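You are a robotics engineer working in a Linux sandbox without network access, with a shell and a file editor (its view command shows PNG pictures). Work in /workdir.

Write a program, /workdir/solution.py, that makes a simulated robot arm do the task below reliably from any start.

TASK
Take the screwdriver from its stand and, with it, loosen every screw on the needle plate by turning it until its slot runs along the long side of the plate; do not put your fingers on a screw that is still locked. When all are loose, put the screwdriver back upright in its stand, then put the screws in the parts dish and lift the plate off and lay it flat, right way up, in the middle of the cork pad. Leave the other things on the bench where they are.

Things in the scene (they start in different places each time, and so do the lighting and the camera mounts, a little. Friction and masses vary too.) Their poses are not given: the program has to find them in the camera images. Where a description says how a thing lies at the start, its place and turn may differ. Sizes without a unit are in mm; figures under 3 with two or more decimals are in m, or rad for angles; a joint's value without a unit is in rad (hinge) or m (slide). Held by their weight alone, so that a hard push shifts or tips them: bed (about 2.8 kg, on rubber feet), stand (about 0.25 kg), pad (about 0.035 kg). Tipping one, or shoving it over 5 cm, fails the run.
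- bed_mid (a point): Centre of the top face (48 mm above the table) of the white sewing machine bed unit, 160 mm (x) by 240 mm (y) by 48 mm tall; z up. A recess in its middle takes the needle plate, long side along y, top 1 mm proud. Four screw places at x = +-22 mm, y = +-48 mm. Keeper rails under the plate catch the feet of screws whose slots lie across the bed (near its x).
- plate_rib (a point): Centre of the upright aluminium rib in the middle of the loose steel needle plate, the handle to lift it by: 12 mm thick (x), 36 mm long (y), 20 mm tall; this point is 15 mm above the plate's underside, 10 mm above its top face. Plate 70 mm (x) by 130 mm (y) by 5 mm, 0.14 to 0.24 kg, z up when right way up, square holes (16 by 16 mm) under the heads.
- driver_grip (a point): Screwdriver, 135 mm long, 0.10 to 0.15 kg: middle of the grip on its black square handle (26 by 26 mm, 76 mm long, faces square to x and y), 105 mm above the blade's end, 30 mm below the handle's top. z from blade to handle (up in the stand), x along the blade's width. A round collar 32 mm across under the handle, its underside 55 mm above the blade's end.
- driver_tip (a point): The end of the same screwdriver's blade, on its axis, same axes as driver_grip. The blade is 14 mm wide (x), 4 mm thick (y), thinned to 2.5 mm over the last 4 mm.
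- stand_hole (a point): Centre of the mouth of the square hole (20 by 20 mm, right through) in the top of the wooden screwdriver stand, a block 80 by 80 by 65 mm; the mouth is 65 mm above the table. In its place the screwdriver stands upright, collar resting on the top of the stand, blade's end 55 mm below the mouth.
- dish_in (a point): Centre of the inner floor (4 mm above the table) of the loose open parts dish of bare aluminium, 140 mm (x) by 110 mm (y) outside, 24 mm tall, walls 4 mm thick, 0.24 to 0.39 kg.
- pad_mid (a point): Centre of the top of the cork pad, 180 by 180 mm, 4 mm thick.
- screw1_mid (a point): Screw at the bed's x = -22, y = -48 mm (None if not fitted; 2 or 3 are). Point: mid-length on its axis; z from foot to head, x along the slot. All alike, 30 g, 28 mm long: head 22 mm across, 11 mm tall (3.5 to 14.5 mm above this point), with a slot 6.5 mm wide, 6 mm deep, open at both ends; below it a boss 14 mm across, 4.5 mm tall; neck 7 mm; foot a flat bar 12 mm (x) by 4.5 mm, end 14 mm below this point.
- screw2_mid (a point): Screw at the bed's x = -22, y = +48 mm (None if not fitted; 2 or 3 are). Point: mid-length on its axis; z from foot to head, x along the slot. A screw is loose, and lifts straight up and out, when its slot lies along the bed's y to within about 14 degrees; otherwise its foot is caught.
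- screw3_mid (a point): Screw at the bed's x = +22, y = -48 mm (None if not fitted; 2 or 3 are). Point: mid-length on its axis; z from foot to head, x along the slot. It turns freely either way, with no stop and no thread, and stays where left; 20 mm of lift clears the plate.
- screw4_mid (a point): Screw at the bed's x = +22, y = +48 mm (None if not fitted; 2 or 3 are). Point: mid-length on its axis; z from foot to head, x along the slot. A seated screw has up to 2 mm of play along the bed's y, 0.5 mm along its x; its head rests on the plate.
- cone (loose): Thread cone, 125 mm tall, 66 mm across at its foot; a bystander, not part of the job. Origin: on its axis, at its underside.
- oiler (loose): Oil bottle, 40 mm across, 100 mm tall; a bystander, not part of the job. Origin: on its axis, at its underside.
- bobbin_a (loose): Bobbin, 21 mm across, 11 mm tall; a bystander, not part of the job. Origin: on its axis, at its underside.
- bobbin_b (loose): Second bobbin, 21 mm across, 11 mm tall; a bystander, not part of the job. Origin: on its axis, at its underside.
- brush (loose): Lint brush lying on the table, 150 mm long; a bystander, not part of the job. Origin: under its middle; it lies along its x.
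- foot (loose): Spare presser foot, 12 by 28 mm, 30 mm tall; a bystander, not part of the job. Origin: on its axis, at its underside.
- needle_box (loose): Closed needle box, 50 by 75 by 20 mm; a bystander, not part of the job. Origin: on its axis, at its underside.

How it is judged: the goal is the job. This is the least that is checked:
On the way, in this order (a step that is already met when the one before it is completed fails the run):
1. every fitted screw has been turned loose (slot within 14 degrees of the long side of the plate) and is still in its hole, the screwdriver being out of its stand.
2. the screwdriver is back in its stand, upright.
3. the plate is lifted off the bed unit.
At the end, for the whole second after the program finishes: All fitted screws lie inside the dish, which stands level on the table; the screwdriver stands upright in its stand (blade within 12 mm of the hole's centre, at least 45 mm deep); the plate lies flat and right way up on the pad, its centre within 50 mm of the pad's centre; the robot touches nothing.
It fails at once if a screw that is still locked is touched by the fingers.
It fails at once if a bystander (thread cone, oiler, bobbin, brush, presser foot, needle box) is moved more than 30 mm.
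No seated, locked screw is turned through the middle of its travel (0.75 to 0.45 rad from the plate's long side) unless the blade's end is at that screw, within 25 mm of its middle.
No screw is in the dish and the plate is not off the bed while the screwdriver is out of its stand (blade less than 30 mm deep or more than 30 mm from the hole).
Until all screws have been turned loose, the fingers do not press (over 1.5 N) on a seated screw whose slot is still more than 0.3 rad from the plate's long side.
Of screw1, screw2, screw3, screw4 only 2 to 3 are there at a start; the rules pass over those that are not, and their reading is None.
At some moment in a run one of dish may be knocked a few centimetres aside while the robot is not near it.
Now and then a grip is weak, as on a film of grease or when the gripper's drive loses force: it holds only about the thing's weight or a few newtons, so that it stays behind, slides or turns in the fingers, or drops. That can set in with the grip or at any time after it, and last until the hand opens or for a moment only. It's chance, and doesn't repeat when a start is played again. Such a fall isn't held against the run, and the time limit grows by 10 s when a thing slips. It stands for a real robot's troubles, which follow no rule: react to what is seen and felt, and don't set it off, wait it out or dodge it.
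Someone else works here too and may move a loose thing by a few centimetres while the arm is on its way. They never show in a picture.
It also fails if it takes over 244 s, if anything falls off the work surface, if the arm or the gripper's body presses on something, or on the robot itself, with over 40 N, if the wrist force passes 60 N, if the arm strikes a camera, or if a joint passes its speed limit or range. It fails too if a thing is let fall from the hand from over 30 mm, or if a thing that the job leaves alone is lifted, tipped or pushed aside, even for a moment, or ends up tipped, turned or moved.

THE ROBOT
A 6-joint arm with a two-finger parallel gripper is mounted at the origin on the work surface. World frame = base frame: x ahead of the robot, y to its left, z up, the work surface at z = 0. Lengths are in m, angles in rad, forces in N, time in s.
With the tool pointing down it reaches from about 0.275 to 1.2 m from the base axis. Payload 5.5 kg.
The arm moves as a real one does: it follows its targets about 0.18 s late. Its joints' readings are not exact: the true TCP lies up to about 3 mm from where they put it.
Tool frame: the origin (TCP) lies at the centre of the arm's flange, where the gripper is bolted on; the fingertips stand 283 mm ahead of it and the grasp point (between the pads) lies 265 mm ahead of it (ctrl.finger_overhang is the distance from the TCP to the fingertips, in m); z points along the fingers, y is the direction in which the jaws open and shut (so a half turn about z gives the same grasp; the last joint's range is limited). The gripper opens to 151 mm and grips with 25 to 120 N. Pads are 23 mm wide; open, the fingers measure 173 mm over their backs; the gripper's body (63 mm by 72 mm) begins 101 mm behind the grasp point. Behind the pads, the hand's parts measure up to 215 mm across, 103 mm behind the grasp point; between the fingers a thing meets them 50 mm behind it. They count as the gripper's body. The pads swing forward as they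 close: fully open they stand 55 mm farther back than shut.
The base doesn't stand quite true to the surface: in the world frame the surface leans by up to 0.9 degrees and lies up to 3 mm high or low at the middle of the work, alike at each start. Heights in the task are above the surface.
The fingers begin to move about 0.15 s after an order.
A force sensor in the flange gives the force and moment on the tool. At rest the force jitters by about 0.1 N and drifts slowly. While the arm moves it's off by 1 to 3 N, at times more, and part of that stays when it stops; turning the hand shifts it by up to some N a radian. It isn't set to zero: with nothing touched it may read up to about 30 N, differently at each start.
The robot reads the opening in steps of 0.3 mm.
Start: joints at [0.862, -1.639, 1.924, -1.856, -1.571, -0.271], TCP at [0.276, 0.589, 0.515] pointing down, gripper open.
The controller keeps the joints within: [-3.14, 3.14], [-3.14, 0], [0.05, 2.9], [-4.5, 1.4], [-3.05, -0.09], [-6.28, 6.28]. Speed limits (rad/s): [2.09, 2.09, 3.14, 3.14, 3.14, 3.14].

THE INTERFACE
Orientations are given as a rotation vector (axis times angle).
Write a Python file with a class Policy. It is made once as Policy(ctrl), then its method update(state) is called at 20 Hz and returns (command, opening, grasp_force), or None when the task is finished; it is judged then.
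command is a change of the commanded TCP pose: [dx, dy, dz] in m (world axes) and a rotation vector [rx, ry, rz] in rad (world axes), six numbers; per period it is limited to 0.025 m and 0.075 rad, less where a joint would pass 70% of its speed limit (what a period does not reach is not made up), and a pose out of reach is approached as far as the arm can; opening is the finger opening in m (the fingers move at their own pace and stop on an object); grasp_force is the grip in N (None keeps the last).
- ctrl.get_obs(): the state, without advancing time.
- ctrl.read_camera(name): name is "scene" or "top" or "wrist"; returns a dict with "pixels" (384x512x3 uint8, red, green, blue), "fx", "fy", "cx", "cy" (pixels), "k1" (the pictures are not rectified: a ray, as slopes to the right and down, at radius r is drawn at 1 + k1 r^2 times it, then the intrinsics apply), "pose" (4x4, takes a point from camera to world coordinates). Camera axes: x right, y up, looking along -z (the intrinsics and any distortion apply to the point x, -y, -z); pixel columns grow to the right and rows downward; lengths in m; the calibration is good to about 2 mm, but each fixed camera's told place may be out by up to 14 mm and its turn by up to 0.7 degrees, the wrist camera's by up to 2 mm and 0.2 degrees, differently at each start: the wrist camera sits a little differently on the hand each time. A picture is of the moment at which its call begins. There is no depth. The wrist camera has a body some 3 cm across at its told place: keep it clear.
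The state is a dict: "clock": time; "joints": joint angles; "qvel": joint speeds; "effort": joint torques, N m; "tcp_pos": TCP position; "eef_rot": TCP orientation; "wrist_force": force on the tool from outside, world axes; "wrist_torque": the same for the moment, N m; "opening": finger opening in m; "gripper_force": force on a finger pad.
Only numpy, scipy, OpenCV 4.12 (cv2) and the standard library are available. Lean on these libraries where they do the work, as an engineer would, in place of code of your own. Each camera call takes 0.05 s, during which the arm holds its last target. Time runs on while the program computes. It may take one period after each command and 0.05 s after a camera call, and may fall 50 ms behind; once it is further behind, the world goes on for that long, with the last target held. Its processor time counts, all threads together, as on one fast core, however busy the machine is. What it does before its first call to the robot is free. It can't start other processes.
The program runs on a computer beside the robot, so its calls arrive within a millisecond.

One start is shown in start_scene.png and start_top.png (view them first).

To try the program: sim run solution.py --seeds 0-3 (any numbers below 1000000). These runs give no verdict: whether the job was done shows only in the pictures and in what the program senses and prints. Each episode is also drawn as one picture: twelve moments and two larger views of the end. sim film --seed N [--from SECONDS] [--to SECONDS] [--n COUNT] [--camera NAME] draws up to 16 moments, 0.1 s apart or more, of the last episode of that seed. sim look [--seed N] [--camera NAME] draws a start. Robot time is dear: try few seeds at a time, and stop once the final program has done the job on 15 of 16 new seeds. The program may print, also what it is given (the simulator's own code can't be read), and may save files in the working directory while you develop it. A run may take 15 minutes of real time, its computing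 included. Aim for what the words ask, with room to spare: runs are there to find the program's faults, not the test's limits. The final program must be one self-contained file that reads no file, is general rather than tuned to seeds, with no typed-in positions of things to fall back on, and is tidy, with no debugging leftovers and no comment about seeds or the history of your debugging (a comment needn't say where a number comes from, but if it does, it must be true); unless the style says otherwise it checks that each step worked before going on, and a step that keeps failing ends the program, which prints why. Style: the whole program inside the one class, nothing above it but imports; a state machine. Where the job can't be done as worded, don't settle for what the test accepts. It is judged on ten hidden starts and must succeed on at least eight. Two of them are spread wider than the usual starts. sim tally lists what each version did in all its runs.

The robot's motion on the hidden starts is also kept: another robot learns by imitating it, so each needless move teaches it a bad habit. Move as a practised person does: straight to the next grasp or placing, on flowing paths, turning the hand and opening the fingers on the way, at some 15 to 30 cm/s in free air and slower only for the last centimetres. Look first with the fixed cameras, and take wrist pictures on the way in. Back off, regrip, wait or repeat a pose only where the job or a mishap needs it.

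View /workdir/start_scene.png

View /workdir/start_top.png

```bash
cd /workdir; ls -la; sim --help; sim run --help; sim look --help; sim film --help; nproc; python3 -c "import cv2,scipy,numpy;print(cv2.__version__,scipy.__version__,numpy.__version__)"; pip list 2>/dev/null
```

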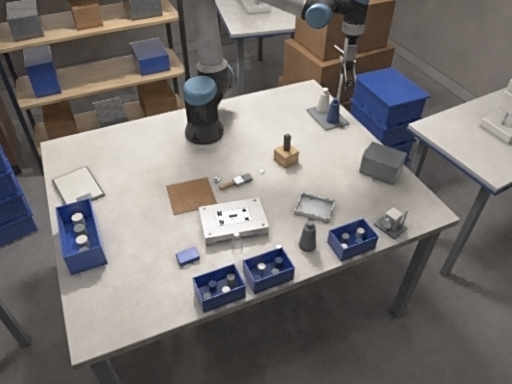

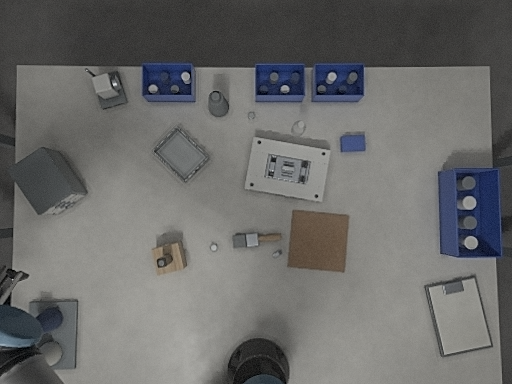

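```text
total 540
drwxr-xr-x  3 agent agent   4096 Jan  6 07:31 .
drwxr-xr-x 23 root  root    4096 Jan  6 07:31 ..
drwxr-xr-x  2 agent agent   4096 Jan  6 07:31 pics
-rw-r--r--  1 agent agent 270147 Jan  1  1970 start_scene.png
-rw-r--r--  1 agent agent 269514 Jan  1  1970 start_top.png
usage: sim [-h] {run,look,film,tally} ...

positional arguments:
  {run,look,film,tally}

options:
  -h, --help            show this help message and exit
usage: sim run [-h] [--seeds SEEDS] [--film] program

positional arguments:
  program

options:
  -h, --help     show this help message and exit
  --seeds SEEDS
  --film
usage: sim look [-h] [--seed SEED] [--camera CAMERA]

options:
  -h, --help       show this help message and exit
  --seed SEED
  --camera CAMERA
usage: sim film [-h] [--seed SEED] [--from START] [--to STOP] [--n N]
                [--camera CAMERA]

options:
  -h, --help       show this help message and exit
  --seed SEED
  --from START
  --to STOP
  --n N
  --camera CAMERA
4
4.12.0 1.16.1 2.3.5
```

```bash
cd /workdir; for s in 0 1 2 3; do sim look --seed $s --camera top; done; sim look --seed 0 --camera wrist; sim look --seed 0; ls pics; sim tally
```

```text
picture: /workdir/pics/look_1.png
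picture: /workdir/pics/look_2.png
picture: /workdir/pics/look_3.png
picture: /workdir/pics/look_4.png
picture: /workdir/pics/look_5.png
picture: /workdir/pics/look_6.png
look_1.png
look_2.png
look_3.png
look_4.png
look_5.png
look_6.png
no runs yet
```

```bash
cd /workdir; python3 -c "
import cv2,numpy as np
im=[cv2.imread(f'pics/look_{i}.png') for i in range(1,7)]
print([i.shape for i in im])
cv2.imwrite('m.png',np.vstack([np.hstack(im[:3]),np.hstack(im[3:])]))"
```

View /workdir/m.png

```text
[(384, 512, 3), (384, 512, 3), (384, 512, 3), (384, 512, 3), (384, 512, 3), (384, 512, 3)]
```

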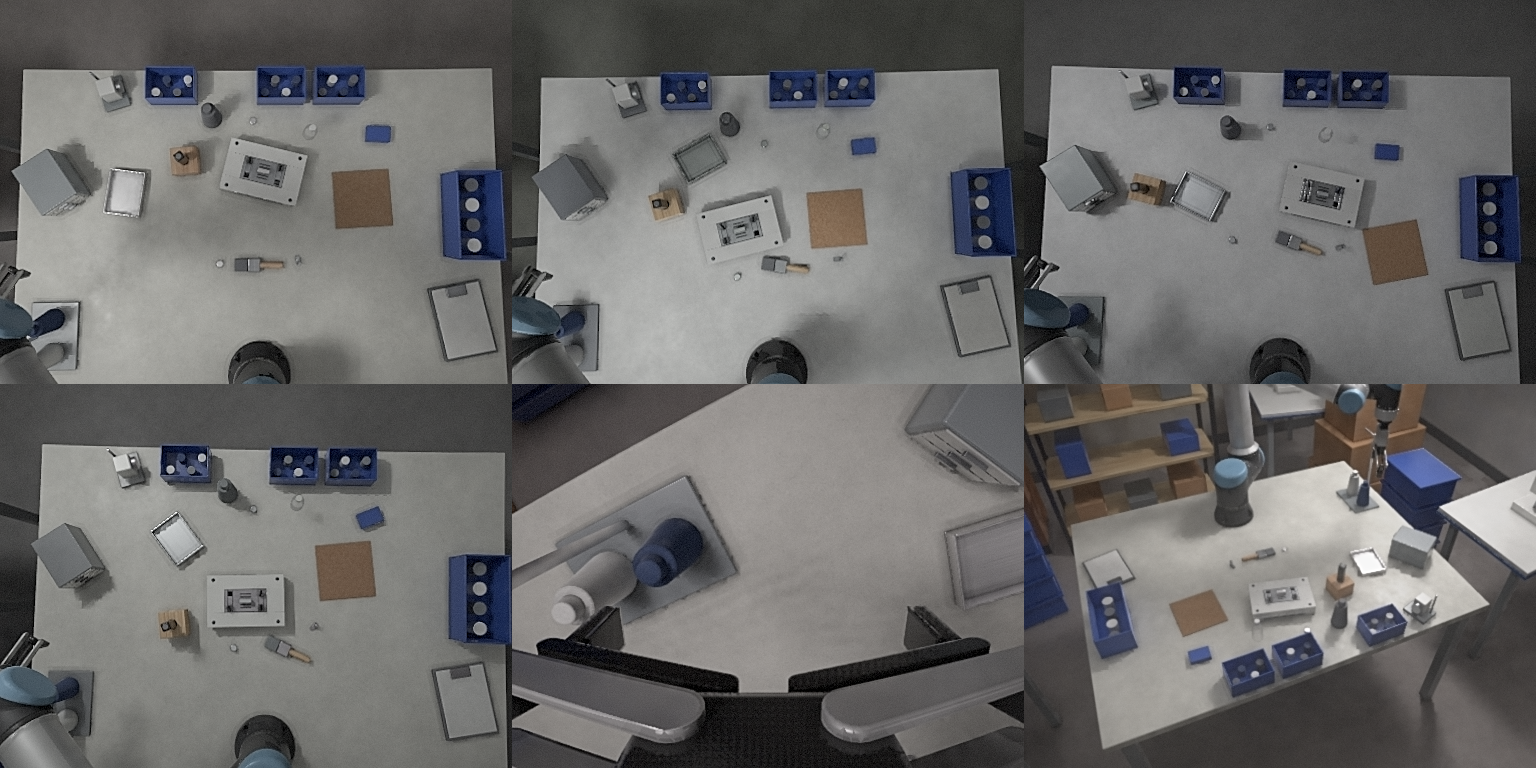

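```bash
cd /workdir; mkdir -p d; cat > probe0.py <<'E'
import numpy as np, pickle, time, os
class Policy:
    def __init__(s,ctrl):
        s.c=ctrl; s.n=0
        print([a for a in dir(ctrl) if not a.startswith('_')], ctrl.finger_overhang)
    def update(s,st):
        np.set_printoptions(precision=4,suppress=True)
        print(st)
        D={}
        for n in ['top','scene','wrist']:
            c=s.c.read_camera(n); D[n]=c
            print(n,{k:v for k,v in c.items() if k!='pixels'})
        D['st']=st
        k=0
        while os.path.exists(f'/workdir/d/start{k}.pkl'):k+=1
        pickle.dump(D,open(f'/workdir/d/start{k}.pkl','wb'))
        return None
E
time sim run probe0.py --seeds 0-1; ls d pics
```

```text
seed 0: ran (1.45 s)
  peaks (forces smoothed over 0.04 s; joint_speed as a share of its limit): {'wrist_N': 0.03, 'joint_speed': 0.0}
  printed:
    ['PlanningError', 'finger_overhang', 'get_obs', 'read_camera'] 0.2832
    {'clock': 0.0, 'joints': array([ 0.862 , -1.6387,  1.9242, -1.8563, -1.5708, -0.271 ]), 'qvel': array([ 0.0005, -0.0002, -0.0005, -0.0011,  0.    , -0.0002]), 'effort': array([ -0.2112, -40.5741, -47.1343,  -4.5339,  -0.0377,   0.0123]), 'tcp_pos': array([0.2756, 0.5887, 0.5152]), 'eef_rot': array([2.6508, 1.686 , 0.    ]), 'wrist_force': array([  6.2381,  11.8761, -19.8853]), 'wrist_torque': array([ 0.2825, -0.3589, -0.1252]), 'gripper_force': 0.0, 'opening': 0.15082199999999998}
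    top {'fx': 387.2556127909681, 'fy': 387.2556127909681, 'cx': 258.79415001511035, 'cy': 188.85926731566462, 'k1': 0.03996661669665737, 'pose': array([[-0.013 ,  0.9981, -0.0606,  0.4962],
           [-0.9999, -0.0134, -0.0046, -0.0054],
           [-0.0054,  0.0605,  0.9982,  1.2346],
           [ 0.    ,  0.    ,  0.    ,  1.    ]])}
    scene {'fx': 441.5910983458446, 'fy': 441.5910983458446, 'cx': 257.1606900565543, 'cy': 191.81718620777588, 'k1': -0.06748930223297048, 'pose': array([[ 0.4014, -0.6356,  0.6594,  1.6853],
           [ 0.9158,  0.2692, -0.298 , -0.4939],
           [ 0.0118,  0.7235,  0.6902,  1.2965],
           [ 0.    ,  0.    ,  0.    ,  1.    ]])}
    wrist {'fx': 347.781891722215, 'fy': 347.781891722215, 'cx': 252.8363891874073, 'cy': 189.94668500117572, 'k1': -0.06239680740722621, 'pose': array([[ 0.9062,  0.4031,  0.128 ,  0.3122],
           [-0.423 ,  0.863 ,  0.2763,  0.662 ],
           [ 0.0009, -0.3045,  0.9525,  0.4552],
           [ 0.    ,  0.    ,  0.    ,  1.    ]])}
seed 1: ran (1.45 s)
  peaks (forces smoothed over 0.04 s; joint_speed as a share of its limit): {'wrist_N': 0.03, 'joint_speed': 0.0}
  printed:
    ['PlanningError', 'finger_overhang', 'get_obs', 'read_camera'] 0.2832
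    {'clock': 0.0, 'joints': array([ 0.862 , -1.6387,  1.9242, -1.8563, -1.5708, -0.271 ]), 'qvel': array([-0.0003,  0.0003, -0.0004, -0.0007,  0.002 ,  0.0007]), 'effort': array([ -0.2044, -40.6149, -47.1189,  -4.5293,  -0.0033,   0.0289]), 'tcp_pos': array([0.2756, 0.5887, 0.5152]), 'eef_rot': array([2.6508, 1.686 , 0.    ]), 'wrist_force': array([  1.7372, -11.4027,  -5.1299]), 'wrist_torque': array([-0.1175,  0.0517, -0.1466]), 'gripper_force': 0.0, 'opening': 0.15082199999999998}
    top {'fx': 387.2556127909681, 'fy': 387.2556127909681, 'cx': 258.79415001511035, 'cy': 188.85926731566462, 'k1': 0.03996661669665737, 'pose': array([[-0.0199,  0.9973, -0.0712,  0.4689],
           [-0.9997, -0.0209, -0.013 ,  0.0081],
           [-0.0144,  0.071 ,  0.9974,  1.2496],
           [ 0.    ,  0.    ,  0.    ,  1.    ]])}
    scene {'fx': 441.5910983458446, 'fy': 441.5910983458446, 'cx': 257.1606900565543, 'cy': 191.81718620777588, 'k1': -0.06748930223297048, 'pose': array([[ 0.4135, -0.6252,  0.662 ,  1.6913],
           [ 0.9104,  0.2712, -0.3125, -0.5127],
           [ 0.0158,  0.7318,  0.6813,  1.2503],
           [ 0.    ,  0.    ,  0.    ,  1.    ]])}
    wrist {'fx': 347.781891722215, 'fy': 347.781891722215, 'cx': 252.8363891874073, 'cy': 189.94668500117572, 'k1': -0.06239680740722621, 'pose': array([[ 0.9062,  0.4031,  0.128 ,  0.3122],
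           [-0.423 ,  0.863 ,  0.2763,  0.662 ],
           [ 0.0009, -0.3045,  0.9525,  0.4552],
           [ 0.    ,  0.    ,  0.    ,  1.    ]])}
2 run
d:
start0.pkl
start1.pkl

pics:
look_1.png
look_2.png
look_3.png
look_4.png
look_5.png
look_6.png

real	0m1.941s
user	0m0.021s
sys	0m0.007s
```

```bash
cd /workdir; mkdir -p looks; for s in $(seq 0 39); do for c in top scene; do f=$(sim look --seed $s --camera $c | awk '{print $2}'); mv $f looks/${c}_$s.png; done; done; python3 -c "
import cv2,numpy as np
im=[cv2.imread(f'looks/top_{i}.png')[70:310,70:450] for i in range(4,24)]
cv2.imwrite('m.png',np.vstack([np.hstack(im[i*4:i*4+4]) for i in range(5)]))
im=[cv2.resize(cv2.imread(f'looks/top_{i}.png')[100:290,90:410],None,fx=3,fy=3,interpolation=cv2.INTER_CUBIC) for i in range(4)]
cv2.imwrite('m2.png',np.vstack([np.hstack(im[i*2:i*2+2]) for i in range(2)]))"
```

View /workdir/m.png

View /workdir/m2.png

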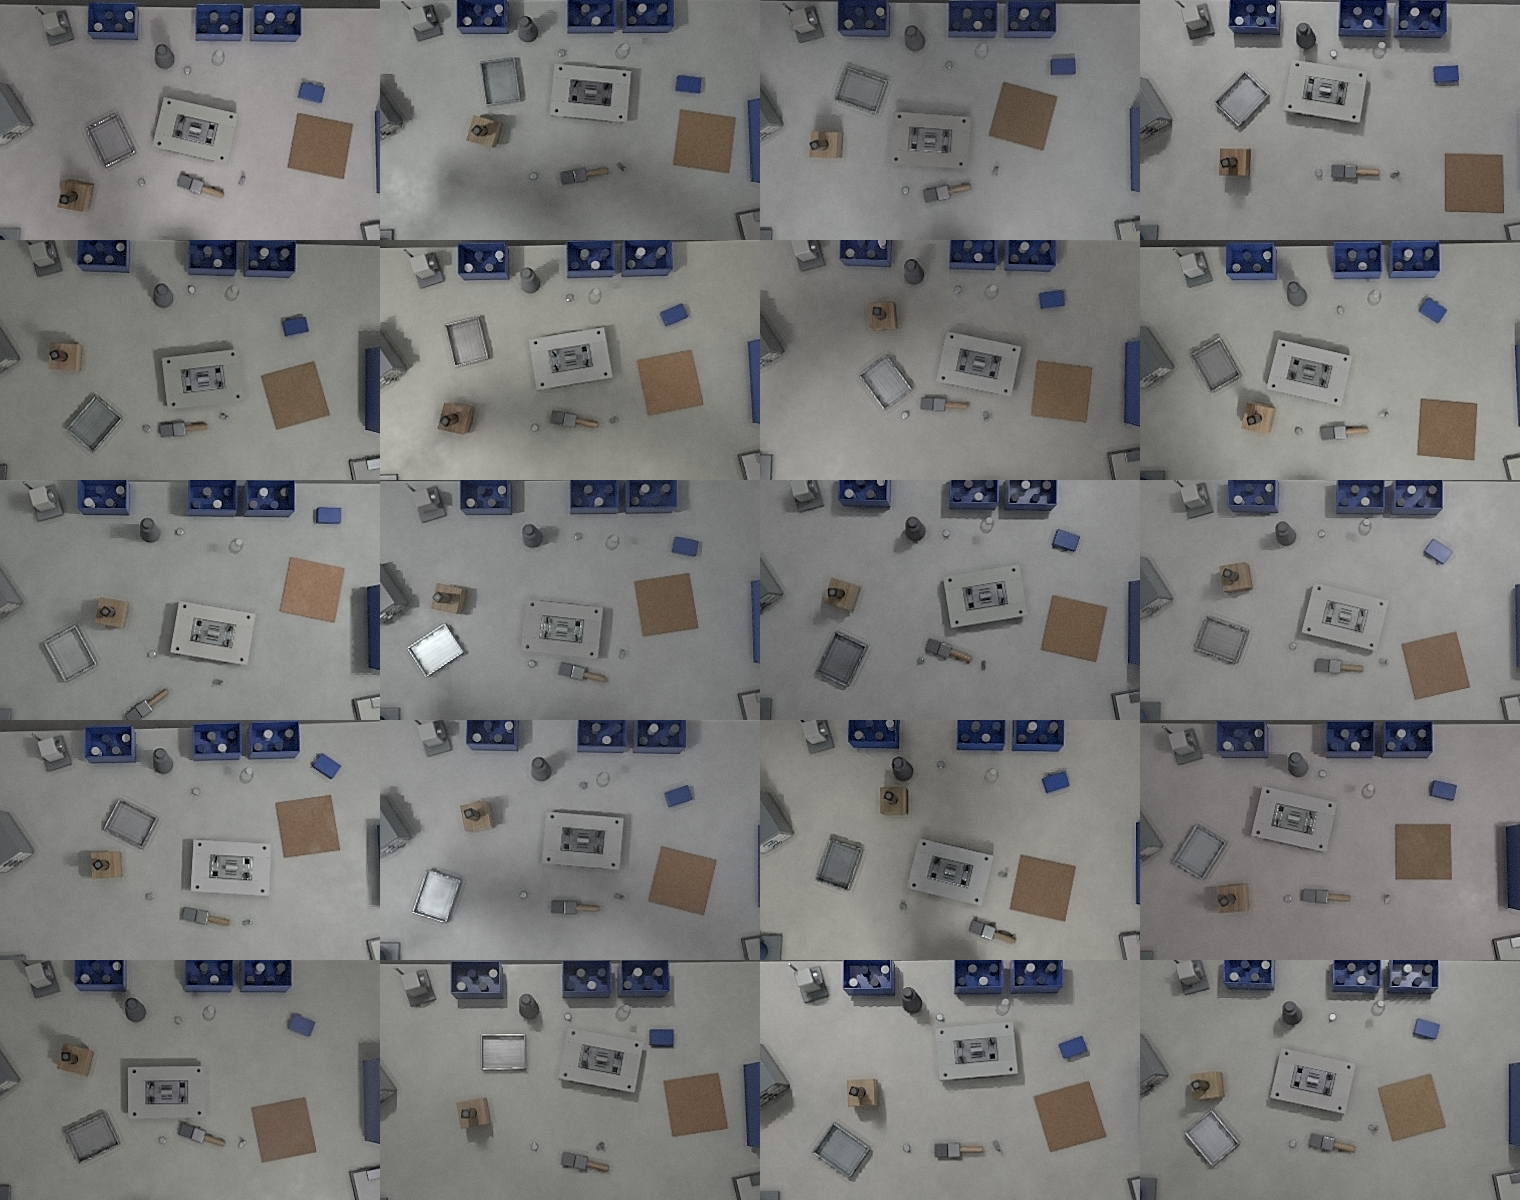

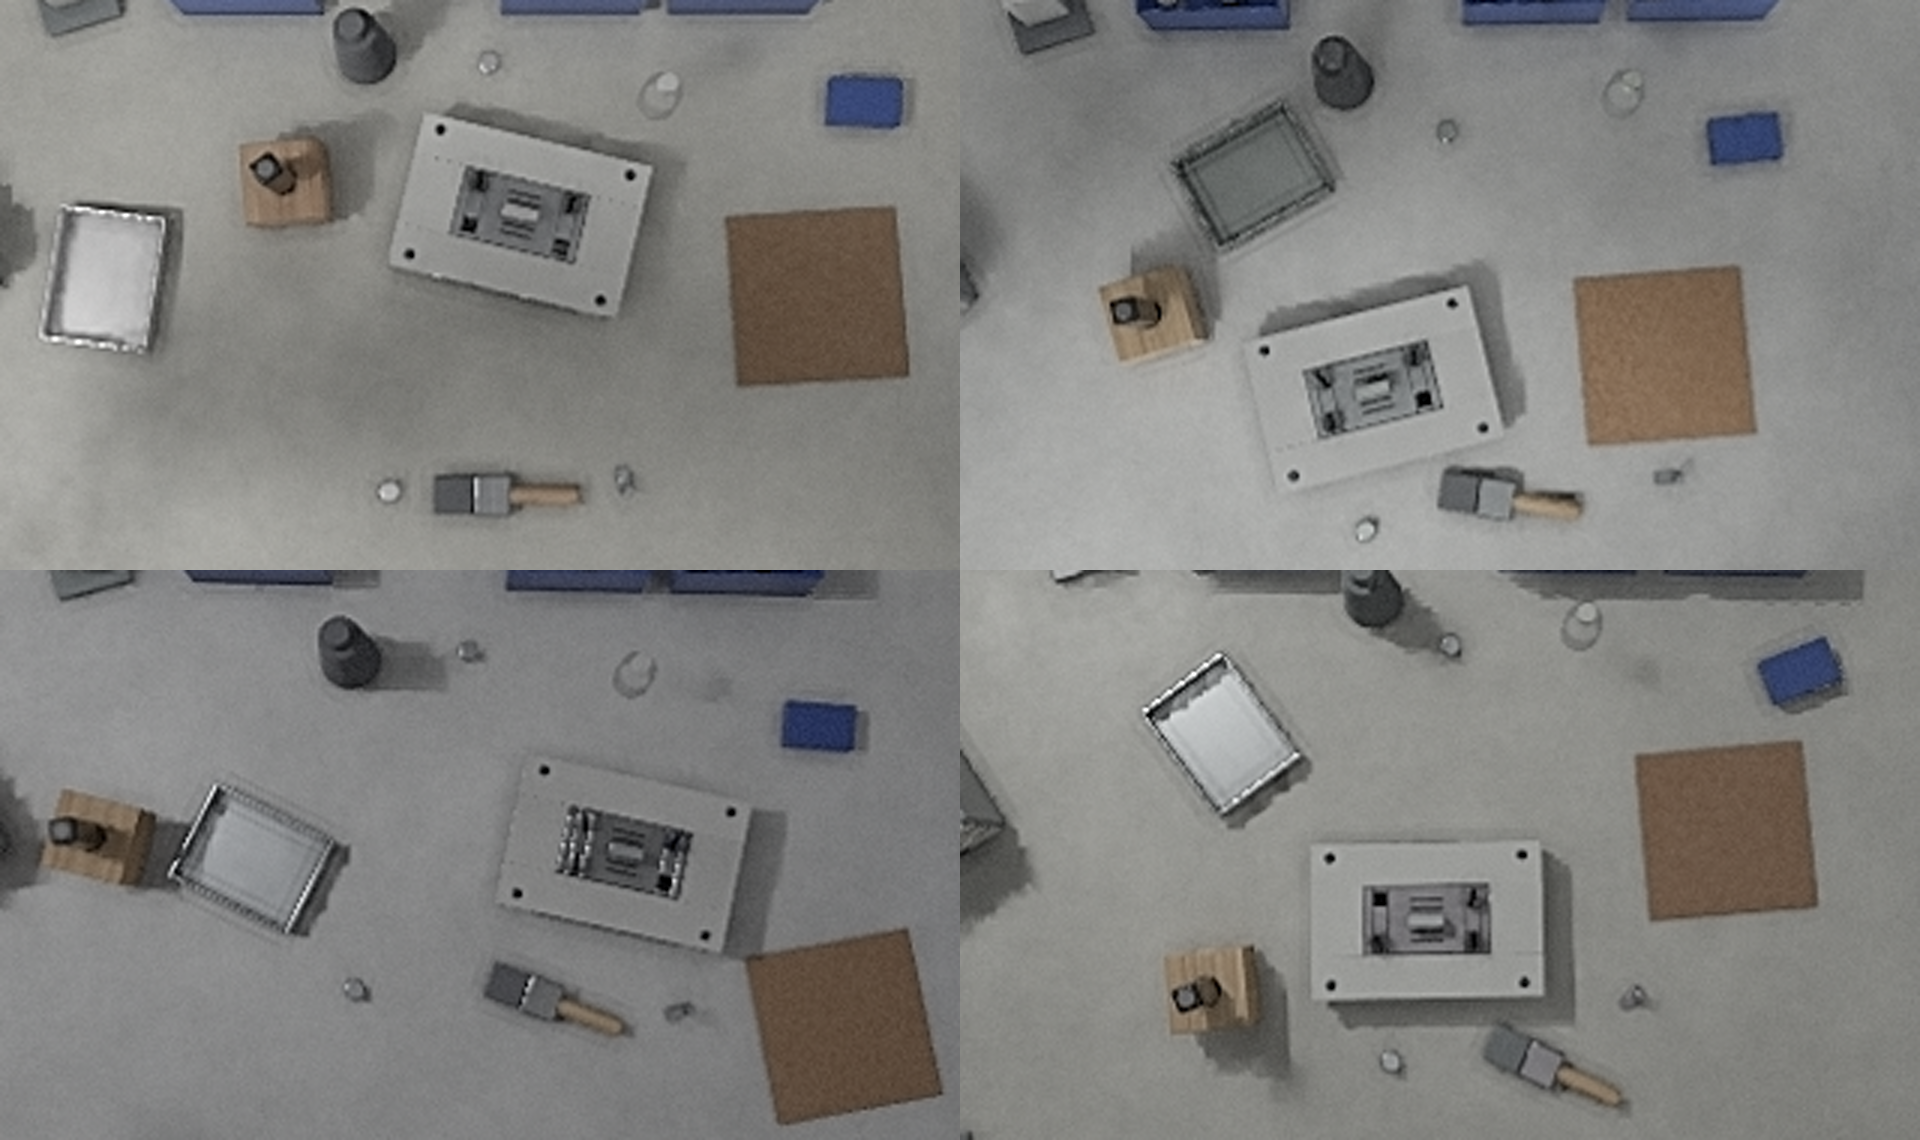

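```bash
cd /workdir; cat > util.py <<'E'
import numpy as np, cv2, pickle
def ray(c,uv):
    uv=np.atleast_2d(np.array(uv,float)); d=(uv-[c['cx'],c['cy']])/[c['fx'],c['fy']]; u=d.copy()
    for _ in range(8): u=d/(1+c['k1']*(u**2).sum(1,keepdims=True))
    return np.c_[u[:,0],-u[:,1],-np.ones(len(u))]@c['pose'][:3,:3].T
def plane(c,uv,z):
    r=ray(c,uv);o=c['pose'][:3,3]; return o+r*((z-o[2])/r[:,2:3])
def proj(c,P):
    q=(np.atleast_2d(P)-c['pose'][:3,3])@c['pose'][:3,:3]; u=np.c_[q[:,0],-q[:,1]]/-q[:,2:3]
    return u*(1+c['k1']*(u**2).sum(1,keepdims=True))*[c['fx'],c['fy']]+[c['cx'],c['cy']]
def load(f): return pickle.load(open(f,'rb'))
def mont(ims,n,f='m.png',s=1):
    ims=[cv2.resize(i,None,fx=s,fy=s,interpolation=cv2.INTER_CUBIC) if s!=1 else i for i in ims]
    ims=[i if i.ndim==3 else np.dstack([i]*3) for i in ims]
    while len(ims)%n: ims.append(ims[0]*0)
    cv2.imwrite(f,np.vstack([np.hstack(ims[i:i+n]) for i in range(0,len(ims),n)])[:,:,::-1])
E
python3 -c "
from util import *
c=load('d/start0.pkl')['top']
print(plane(c,(178.5,156.5),.145),plane(c,(263.5,171),.06),plane(c,(126,193),.02),plane(c,(362,198),0))
print(plane(c,np.array([(440,129),(630,175),(600,300),(409,254)])/3+[90-.33,100-.33],.048))
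from scipy.spatial.transform import Rotation as R
D=load('d/start0.pkl');st=D['st'];Rt=R.from_rotvec(st['eef_rot']).as_matrix()
print(Rt.T@(D['wrist']['pose'][:3,3]-st['tcp_pos']),Rt.T@D['wrist']['pose'][:3,:3])
"
```

```text
[[0.65715489 0.22575317 0.145     ]] [[ 0.62182873 -0.01498953  0.06      ]] [[0.56251224 0.41623474 0.02      ]] [[ 0.53768661 -0.32703154  0.        ]]
[[ 0.71219162  0.06766065  0.048     ]
 [ 0.6617835  -0.12705239  0.048     ]
 [ 0.53380705 -0.09400349  0.048     ]
 [ 0.5835067   0.10067859  0.048     ]]
[0.08191356 0.00205424 0.05996492] [[ 1.09023496e-03  9.52526663e-01  3.04453226e-01]
 [ 9.99998986e-01 -7.59620386e-04 -1.20437280e-03]
 [-9.15928325e-04  3.04454231e-01 -9.52526526e-01]]
```

```bash
cd /workdir; cat > probe1.py <<'E'
import numpy as np, pickle, os
from scipy.spatial.transform import Rotation as R
def rot(yaw): return R.from_euler('z',yaw)*R.from_euler('x',np.pi)
class Policy:
    def __init__(s,ctrl):
        s.c=ctrl; s.g=None; s.op=.15; s.F=40; s.log=[]; s.tr=[]
    def update(s,st):
        s.st=st
        if s.g is None:
            s.p=st['tcp_pos'].copy(); s.yaw=np.arctan2(*R.from_rotvec(st['eef_rot']).as_matrix()[1::-1,0]); s.g=s.run()
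        s.tr.append((st,s.p.copy(),s.yaw))
        try: d=next(s.g)
        except StopIteration:
            pickle.dump((s.log,s.tr),open('/workdir/d/p1.pkl','wb')); return None
        return d,s.op,s.F
    def go(s,g,yaw,v=.25,wait=8):
        p=np.array(g)+[0,0,.265];p0=s.p.copy();y0=s.yaw
        n=int(max(np.linalg.norm(p-p0)/v*1.5,abs(yaw-y0)/.9,.3)*20)
        for i in range(1,n+1):
            t=i/n;t=t*t*(3-2*t);q=p0+(p-p0)*t;y=y0+(yaw-y0)*t
            d=np.r_[q-s.p,0,0,y-s.yaw];s.p=q;s.yaw=y
            yield d
        for i in range(wait): yield np.zeros(6)
    def snap(s,n):
        st=s.c.get_obs();c=s.c.read_camera('wrist');c['st']=st;c['name']=n;s.log.append(c)
    def run(s):
        s.op=.07
        for z in (.26,.2,.17):
            yield from s.go([.657,.226,z],0.); s.snap('stand')
        yield from s.go([.657,.226,.2],1.2); s.snap('stand')
        yield from s.go([.62,.226,.18],0); s.snap('stand')
        for z in (.22,.16,.11):
            yield from s.go([.622,-.015,z],0.); s.snap('bed')
        yield from s.go([.58,-.015,.17],0.); s.snap('bed')
        yield from s.go([.622,-.015,.17],1.3); s.snap('bed')
        s.op=0.0
        yield from s.go([.54,-.32,.2],0.); s.snap('pad')
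        yield from s.go([.56,.41,.25],0.); 
        yield from s.go([.56,.41,.15],0.); s.snap('dish')
E
time sim run probe1.py --seeds 0; python3 -c "
from util import *
L,tr=load('d/p1.pkl');mont([c['pixels'] for c in L],4)"
```

View /workdir/m.png

```text
seed 0: ran (24.2 s)
  peaks (forces smoothed over 0.04 s; joint_speed as a share of its limit): {'wrist_N': 1.9, 'joint_speed': 0.43}
seed 0 drawn, picture: /workdir/pics/film_3_0.png
1 run

real	0m15.060s
user	0m0.024s
sys	0m0.000s
```

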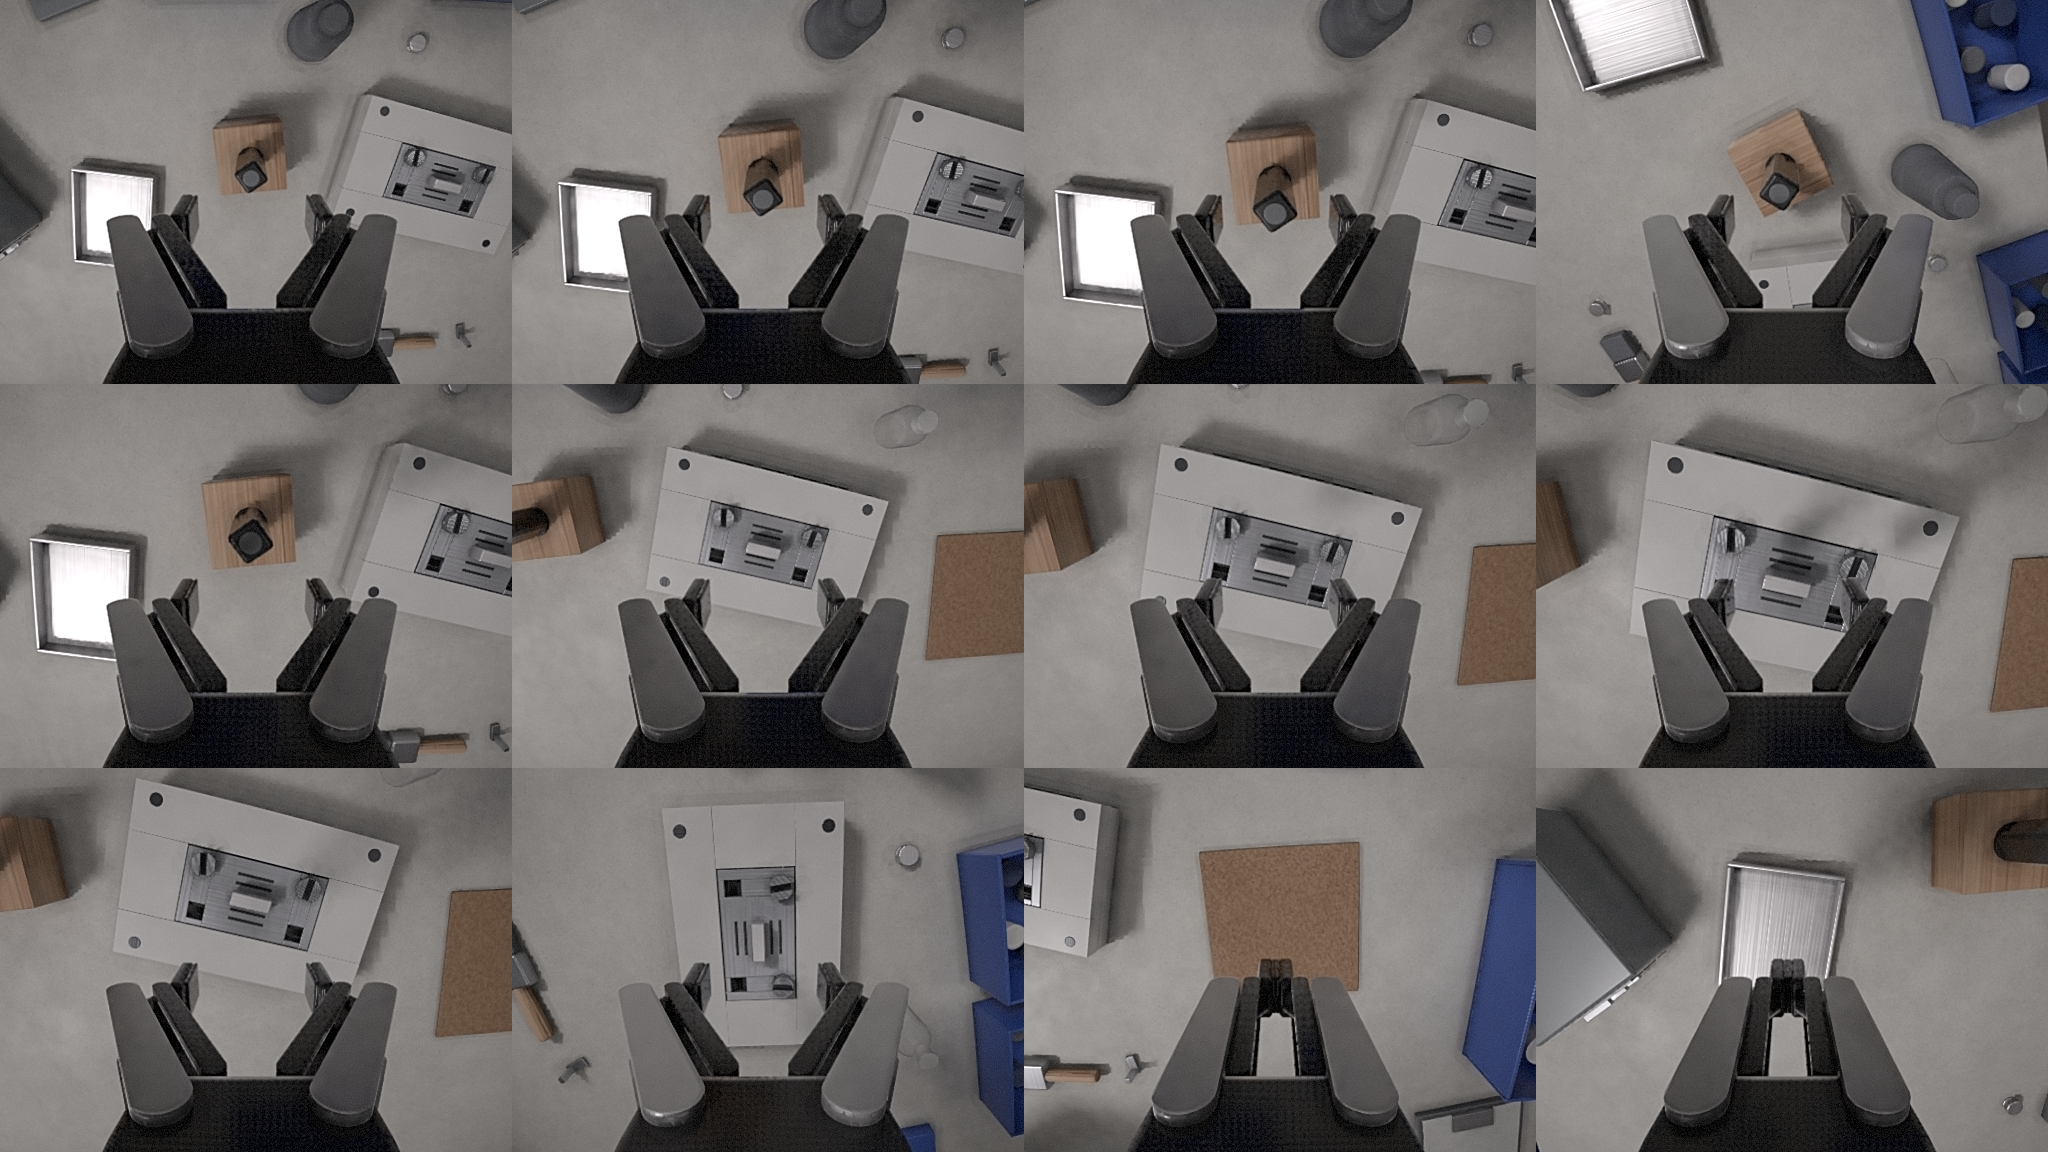

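```bash
cd /workdir; python3 -c "
from util import *
L,tr=load('d/p1.pkl')
def cr(i,x,y): return L[i]['pixels'][y-60:y+60,x-90:x+90]
mont([cr(2,250,185),cr(4,250,140),cr(3,245,170),cr(7,255,185),cr(8,250,130),cr(9,245,160)],2,s=5)
for st,p,y in tr[:60:3]: print(np.round(st['clock'],2),np.round((st['tcp_pos']-p)*1e3,1),np.round(st['wrist_force'],1),round(st['opening'],4))
"
```

View /workdir/m.png

```text
0.0 [0. 0. 0.] [  6.2  11.9 -19.9] 0.1508
0.15 [-2.2  2.1 -0.1] [  5.9  12.3 -19.8] 0.1508
0.3 [-6.8  6.4 -0.2] [  5.3  12.  -19.8] 0.1344
0.45 [-11.5  11.   -0.3] [  6.1  12.3 -19.7] 0.1097
0.6 [-15.8  15.2  -0.4] [  5.8  12.1 -20.4] 0.0806
0.75 [-19.6  18.9  -0.5] [  5.6  11.6 -19.4] 0.07
0.9 [-22.8  22.   -0.6] [  6.8  11.6 -20.3] 0.07
1.05 [-25.4  24.7  -0.6] [  7.8  11.8 -20. ] 0.07
1.2 [-27.5  26.8  -0.7] [  9.5  12.3 -20.5] 0.07
1.35 [-29.1  28.4  -0.7] [  8.8  11.5 -21.3] 0.07
1.5 [-30.1  29.4  -0.8] [ 10.2  11.6 -20.1] 0.07
1.65 [-30.5  29.9  -0.8] [ 11.1  10.9 -19.4] 0.07
1.8 [-30.4  29.8  -0.8] [ 10.7   9.6 -20.3] 0.07
1.95 [-29.8  29.2  -0.7] [ 13.3   8.9 -20.6] 0.07
2.1 [-28.6  28.   -0.7] [ 12.1   8.  -19.4] 0.07
2.25 [-26.8  26.3  -0.7] [ 13.2   7.3 -19.2] 0.07
2.4 [-24.5  24.   -0.6] [ 13.4   6.8 -20.8] 0.07
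2.55 [-21.6  21.1  -0.5] [ 13.6   6.  -20.2] 0.07
2.7 [-18.2  17.7  -0.4] [ 13.8   6.1 -20.9] 0.07
2.85 [-14.2  13.7  -0.3] [ 14.3   4.2 -19.7] 0.07
```

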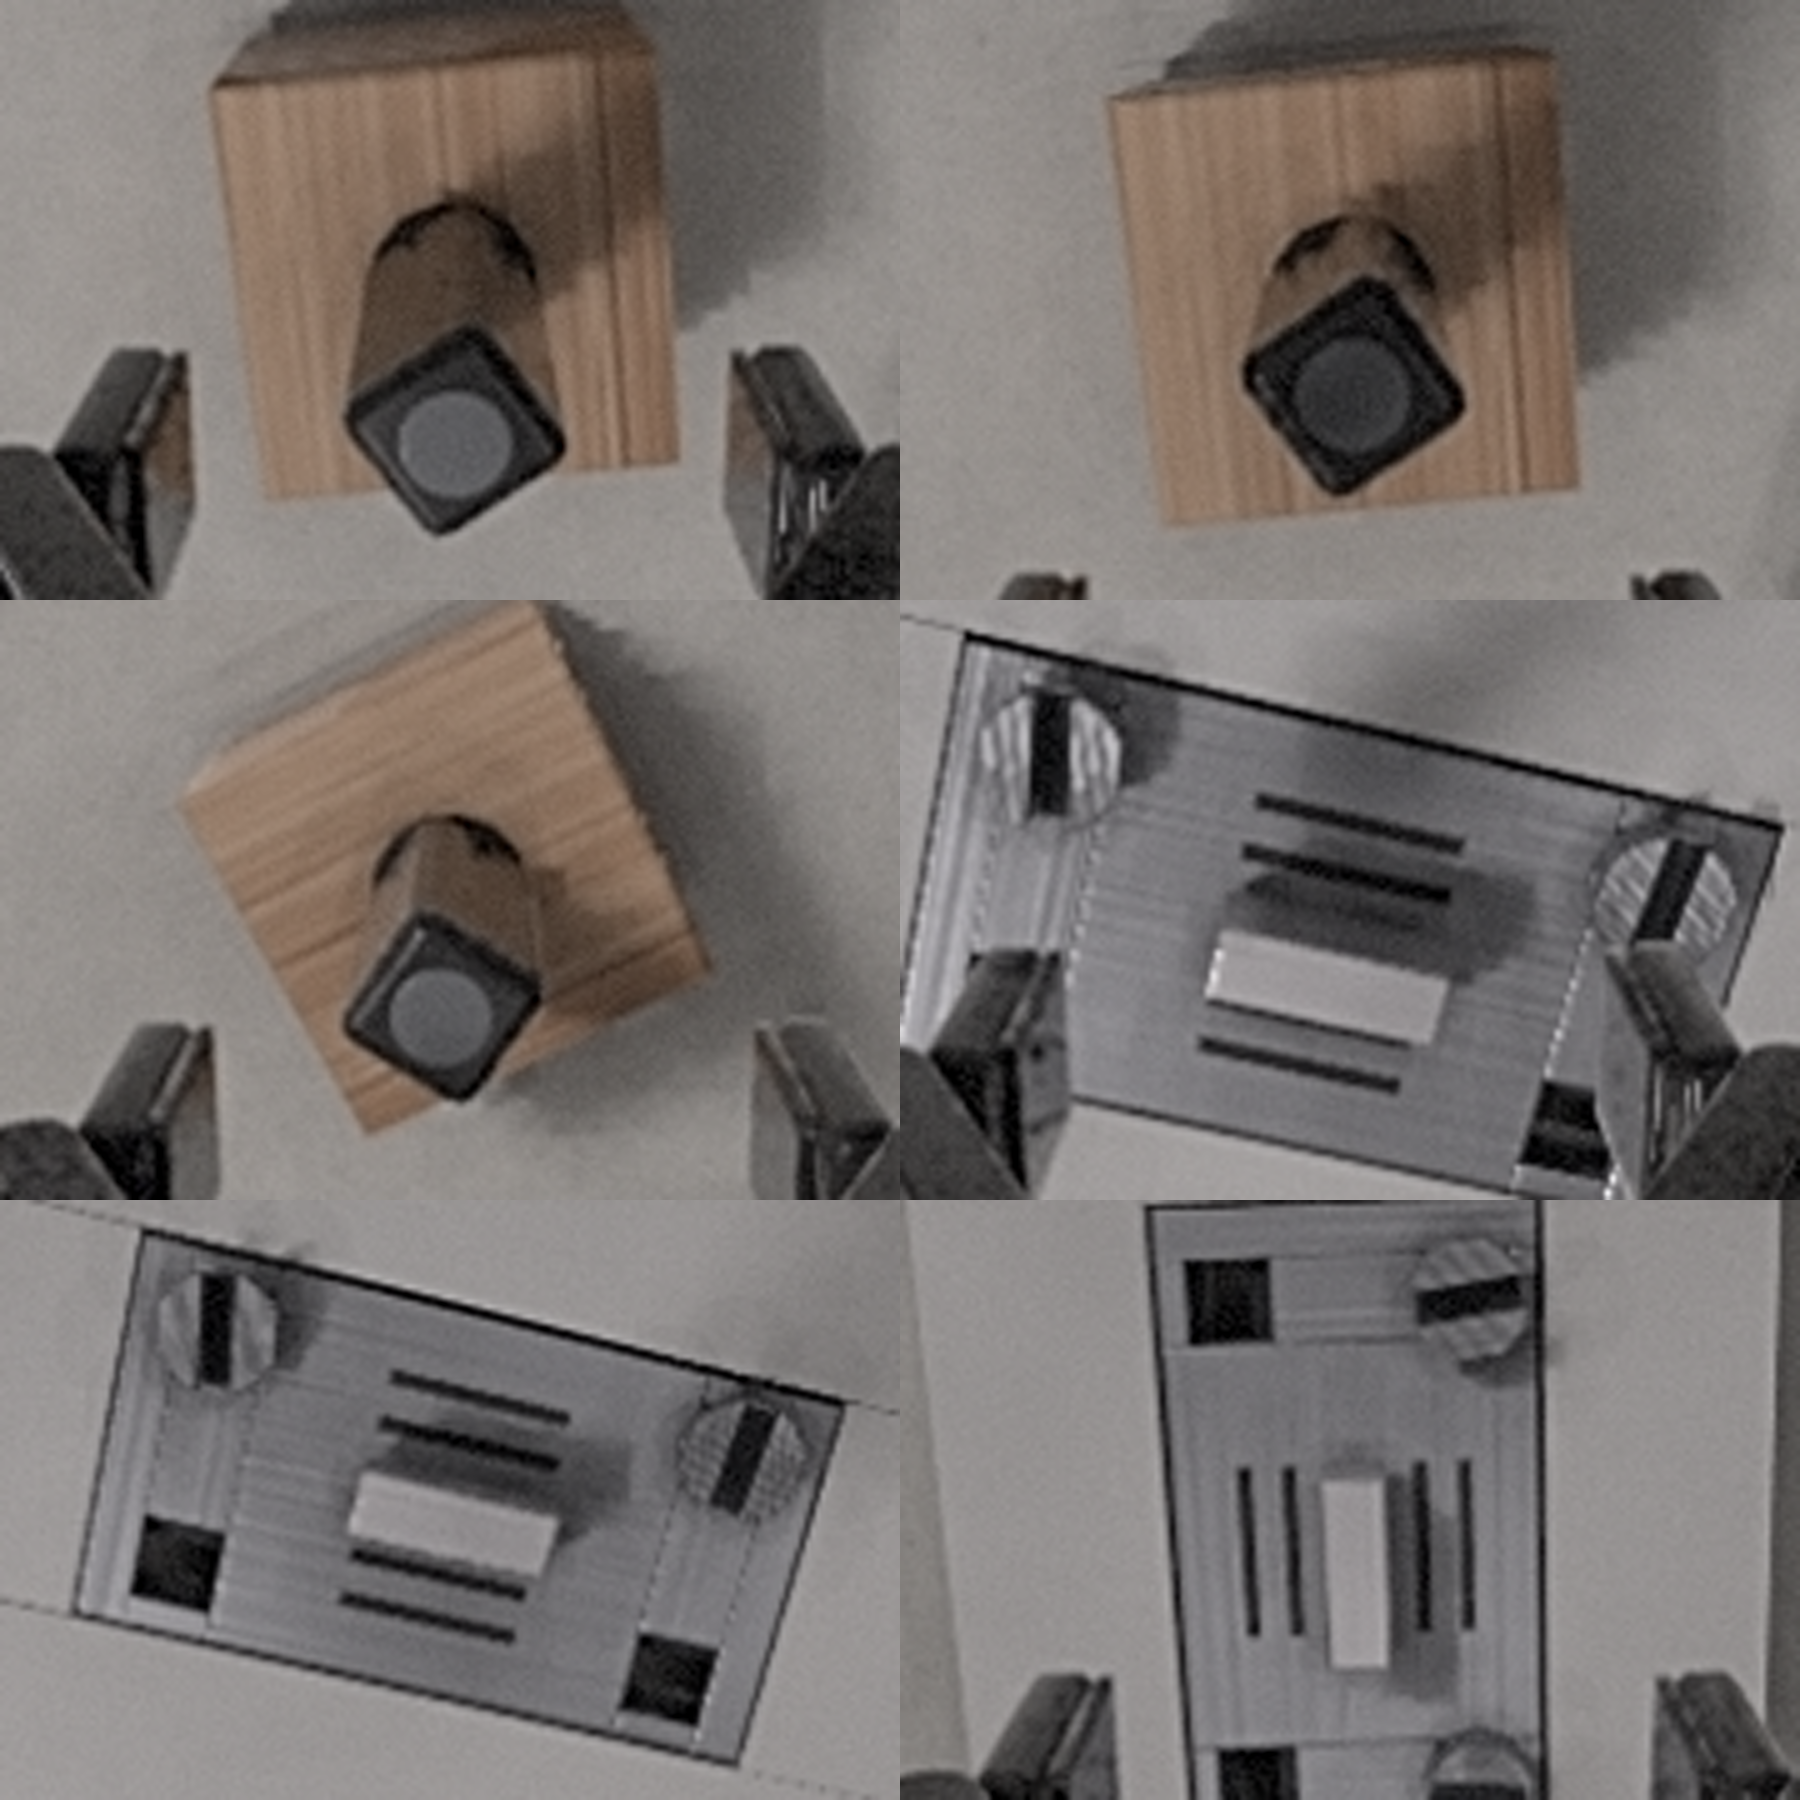

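```bash
cd /workdir; python3 -c "
from util import *
L,tr=load('d/p1.pkl')
print(plane(L[2],(250.6,213.6),.145),plane(L[4],(250,158.2),.145),plane(L[3],(155+440/5-.4,110+415/5-.4),.145))
P=plane(L[2],np.array([(342,415),(472,320),(570,443),(438,540)])/5+[159.6,124.6],.145);print(P,[np.arctan2(*(P[i]-P[i-1])[1::-1]) for i in range(4)])
"
cat > probe2.py <<'E'
import numpy as np, pickle, os
from scipy.spatial.transform import Rotation as R
def rot(yaw,tilt): return R.from_euler('z',yaw)*R.from_euler('y',tilt)*R.from_euler('x',np.pi)
class Policy:
    def __init__(s,ctrl):
        s.c=ctrl; s.g=None; s.op=.15; s.F=60; s.log=[]; s.tr=[]
    def update(s,st):
        s.st=st
        if s.g is None:
            s.p=st['tcp_pos'].copy(); s.R=R.from_rotvec(st['eef_rot']); s.yaw=np.arctan2(*s.R.as_matrix()[1::-1,0]); s.x=np.r_[s.p-[0,0,.265],s.yaw,0]; s.g=s.run()
        s.tr.append((st,s.x.copy()))
        try: d=next(s.g)
        except StopIteration:
            pickle.dump((s.log,s.tr),open('/workdir/d/p2.pkl','wb')); return None
        return d,s.op,s.F
    def go(s,g,yaw,tilt=0,v=.25,wait=8):
        x=np.r_[g,yaw,tilt];x0=s.x.copy()
        n=int(max(np.linalg.norm((x-x0)[:3])/v*1.5,np.abs(x-x0)[3:].max()/.9,.5)*20)
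        for i in range(1,n+1):
            t=i/n;t=t*t*(3-2*t);s.x=x0+(x-x0)*t;Q=rot(*s.x[3:]);q=s.x[:3]-Q.apply([0,0,.265])
            d=np.r_[q-s.p,(Q*s.R.inv()).as_rotvec()];s.p=q;s.R=Q
            yield d
        yield from s.wait(wait)
    def wait(s,n):
        for i in range(n): yield np.zeros(6)
    def snap(s,n):
        st=s.c.get_obs();c=s.c.read_camera('wrist');c['st']=st;c['name']=n;s.log.append(c)
    def run(s):
        s.op=.05;X,Y=XY
        for yaw,tilt in ((YAW,0),(YAW,.2),(YAW-np.pi/2,0),(YAW-np.pi/2,.2)):
            yield from s.go([X,Y,.2],yaw,tilt,wait=2)
            yield from s.go([X,Y,.118],yaw,tilt,v=.12); s.snap('pre')
            s.op=0.01
            yield from s.wait(14); s.snap('grip')
            yield from s.go([X,Y,.2],yaw,tilt,v=.12); s.snap('up')
            yield from s.go([X,Y-.1,.2],yaw,tilt,v=.2); s.snap('up')
            yield from s.go([X,Y,.2],yaw,tilt,wait=2)
            yield from s.go([X,Y,.1185],yaw,tilt,v=.1)
            s.op=.05
            yield from s.wait(10)
            yield from s.go([X,Y,.2],yaw,tilt,wait=0)
E
```

```text
[[0.64759204 0.22521991 0.145     ]] [[0.64870225 0.22571456 0.145     ]] [[0.65049335 0.22490699 0.145     ]]
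[[0.65213029 0.24119592 0.145     ]
 [0.66623143 0.22284211 0.145     ]
 [0.64790517 0.20886936 0.145     ]
 [0.63280659 0.22769681 0.145     ]] [np.float64(0.6097710303098709), np.float64(-0.9156889443819638), np.float64(-2.4901748460559197), np.float64(2.246722514432416)]
```

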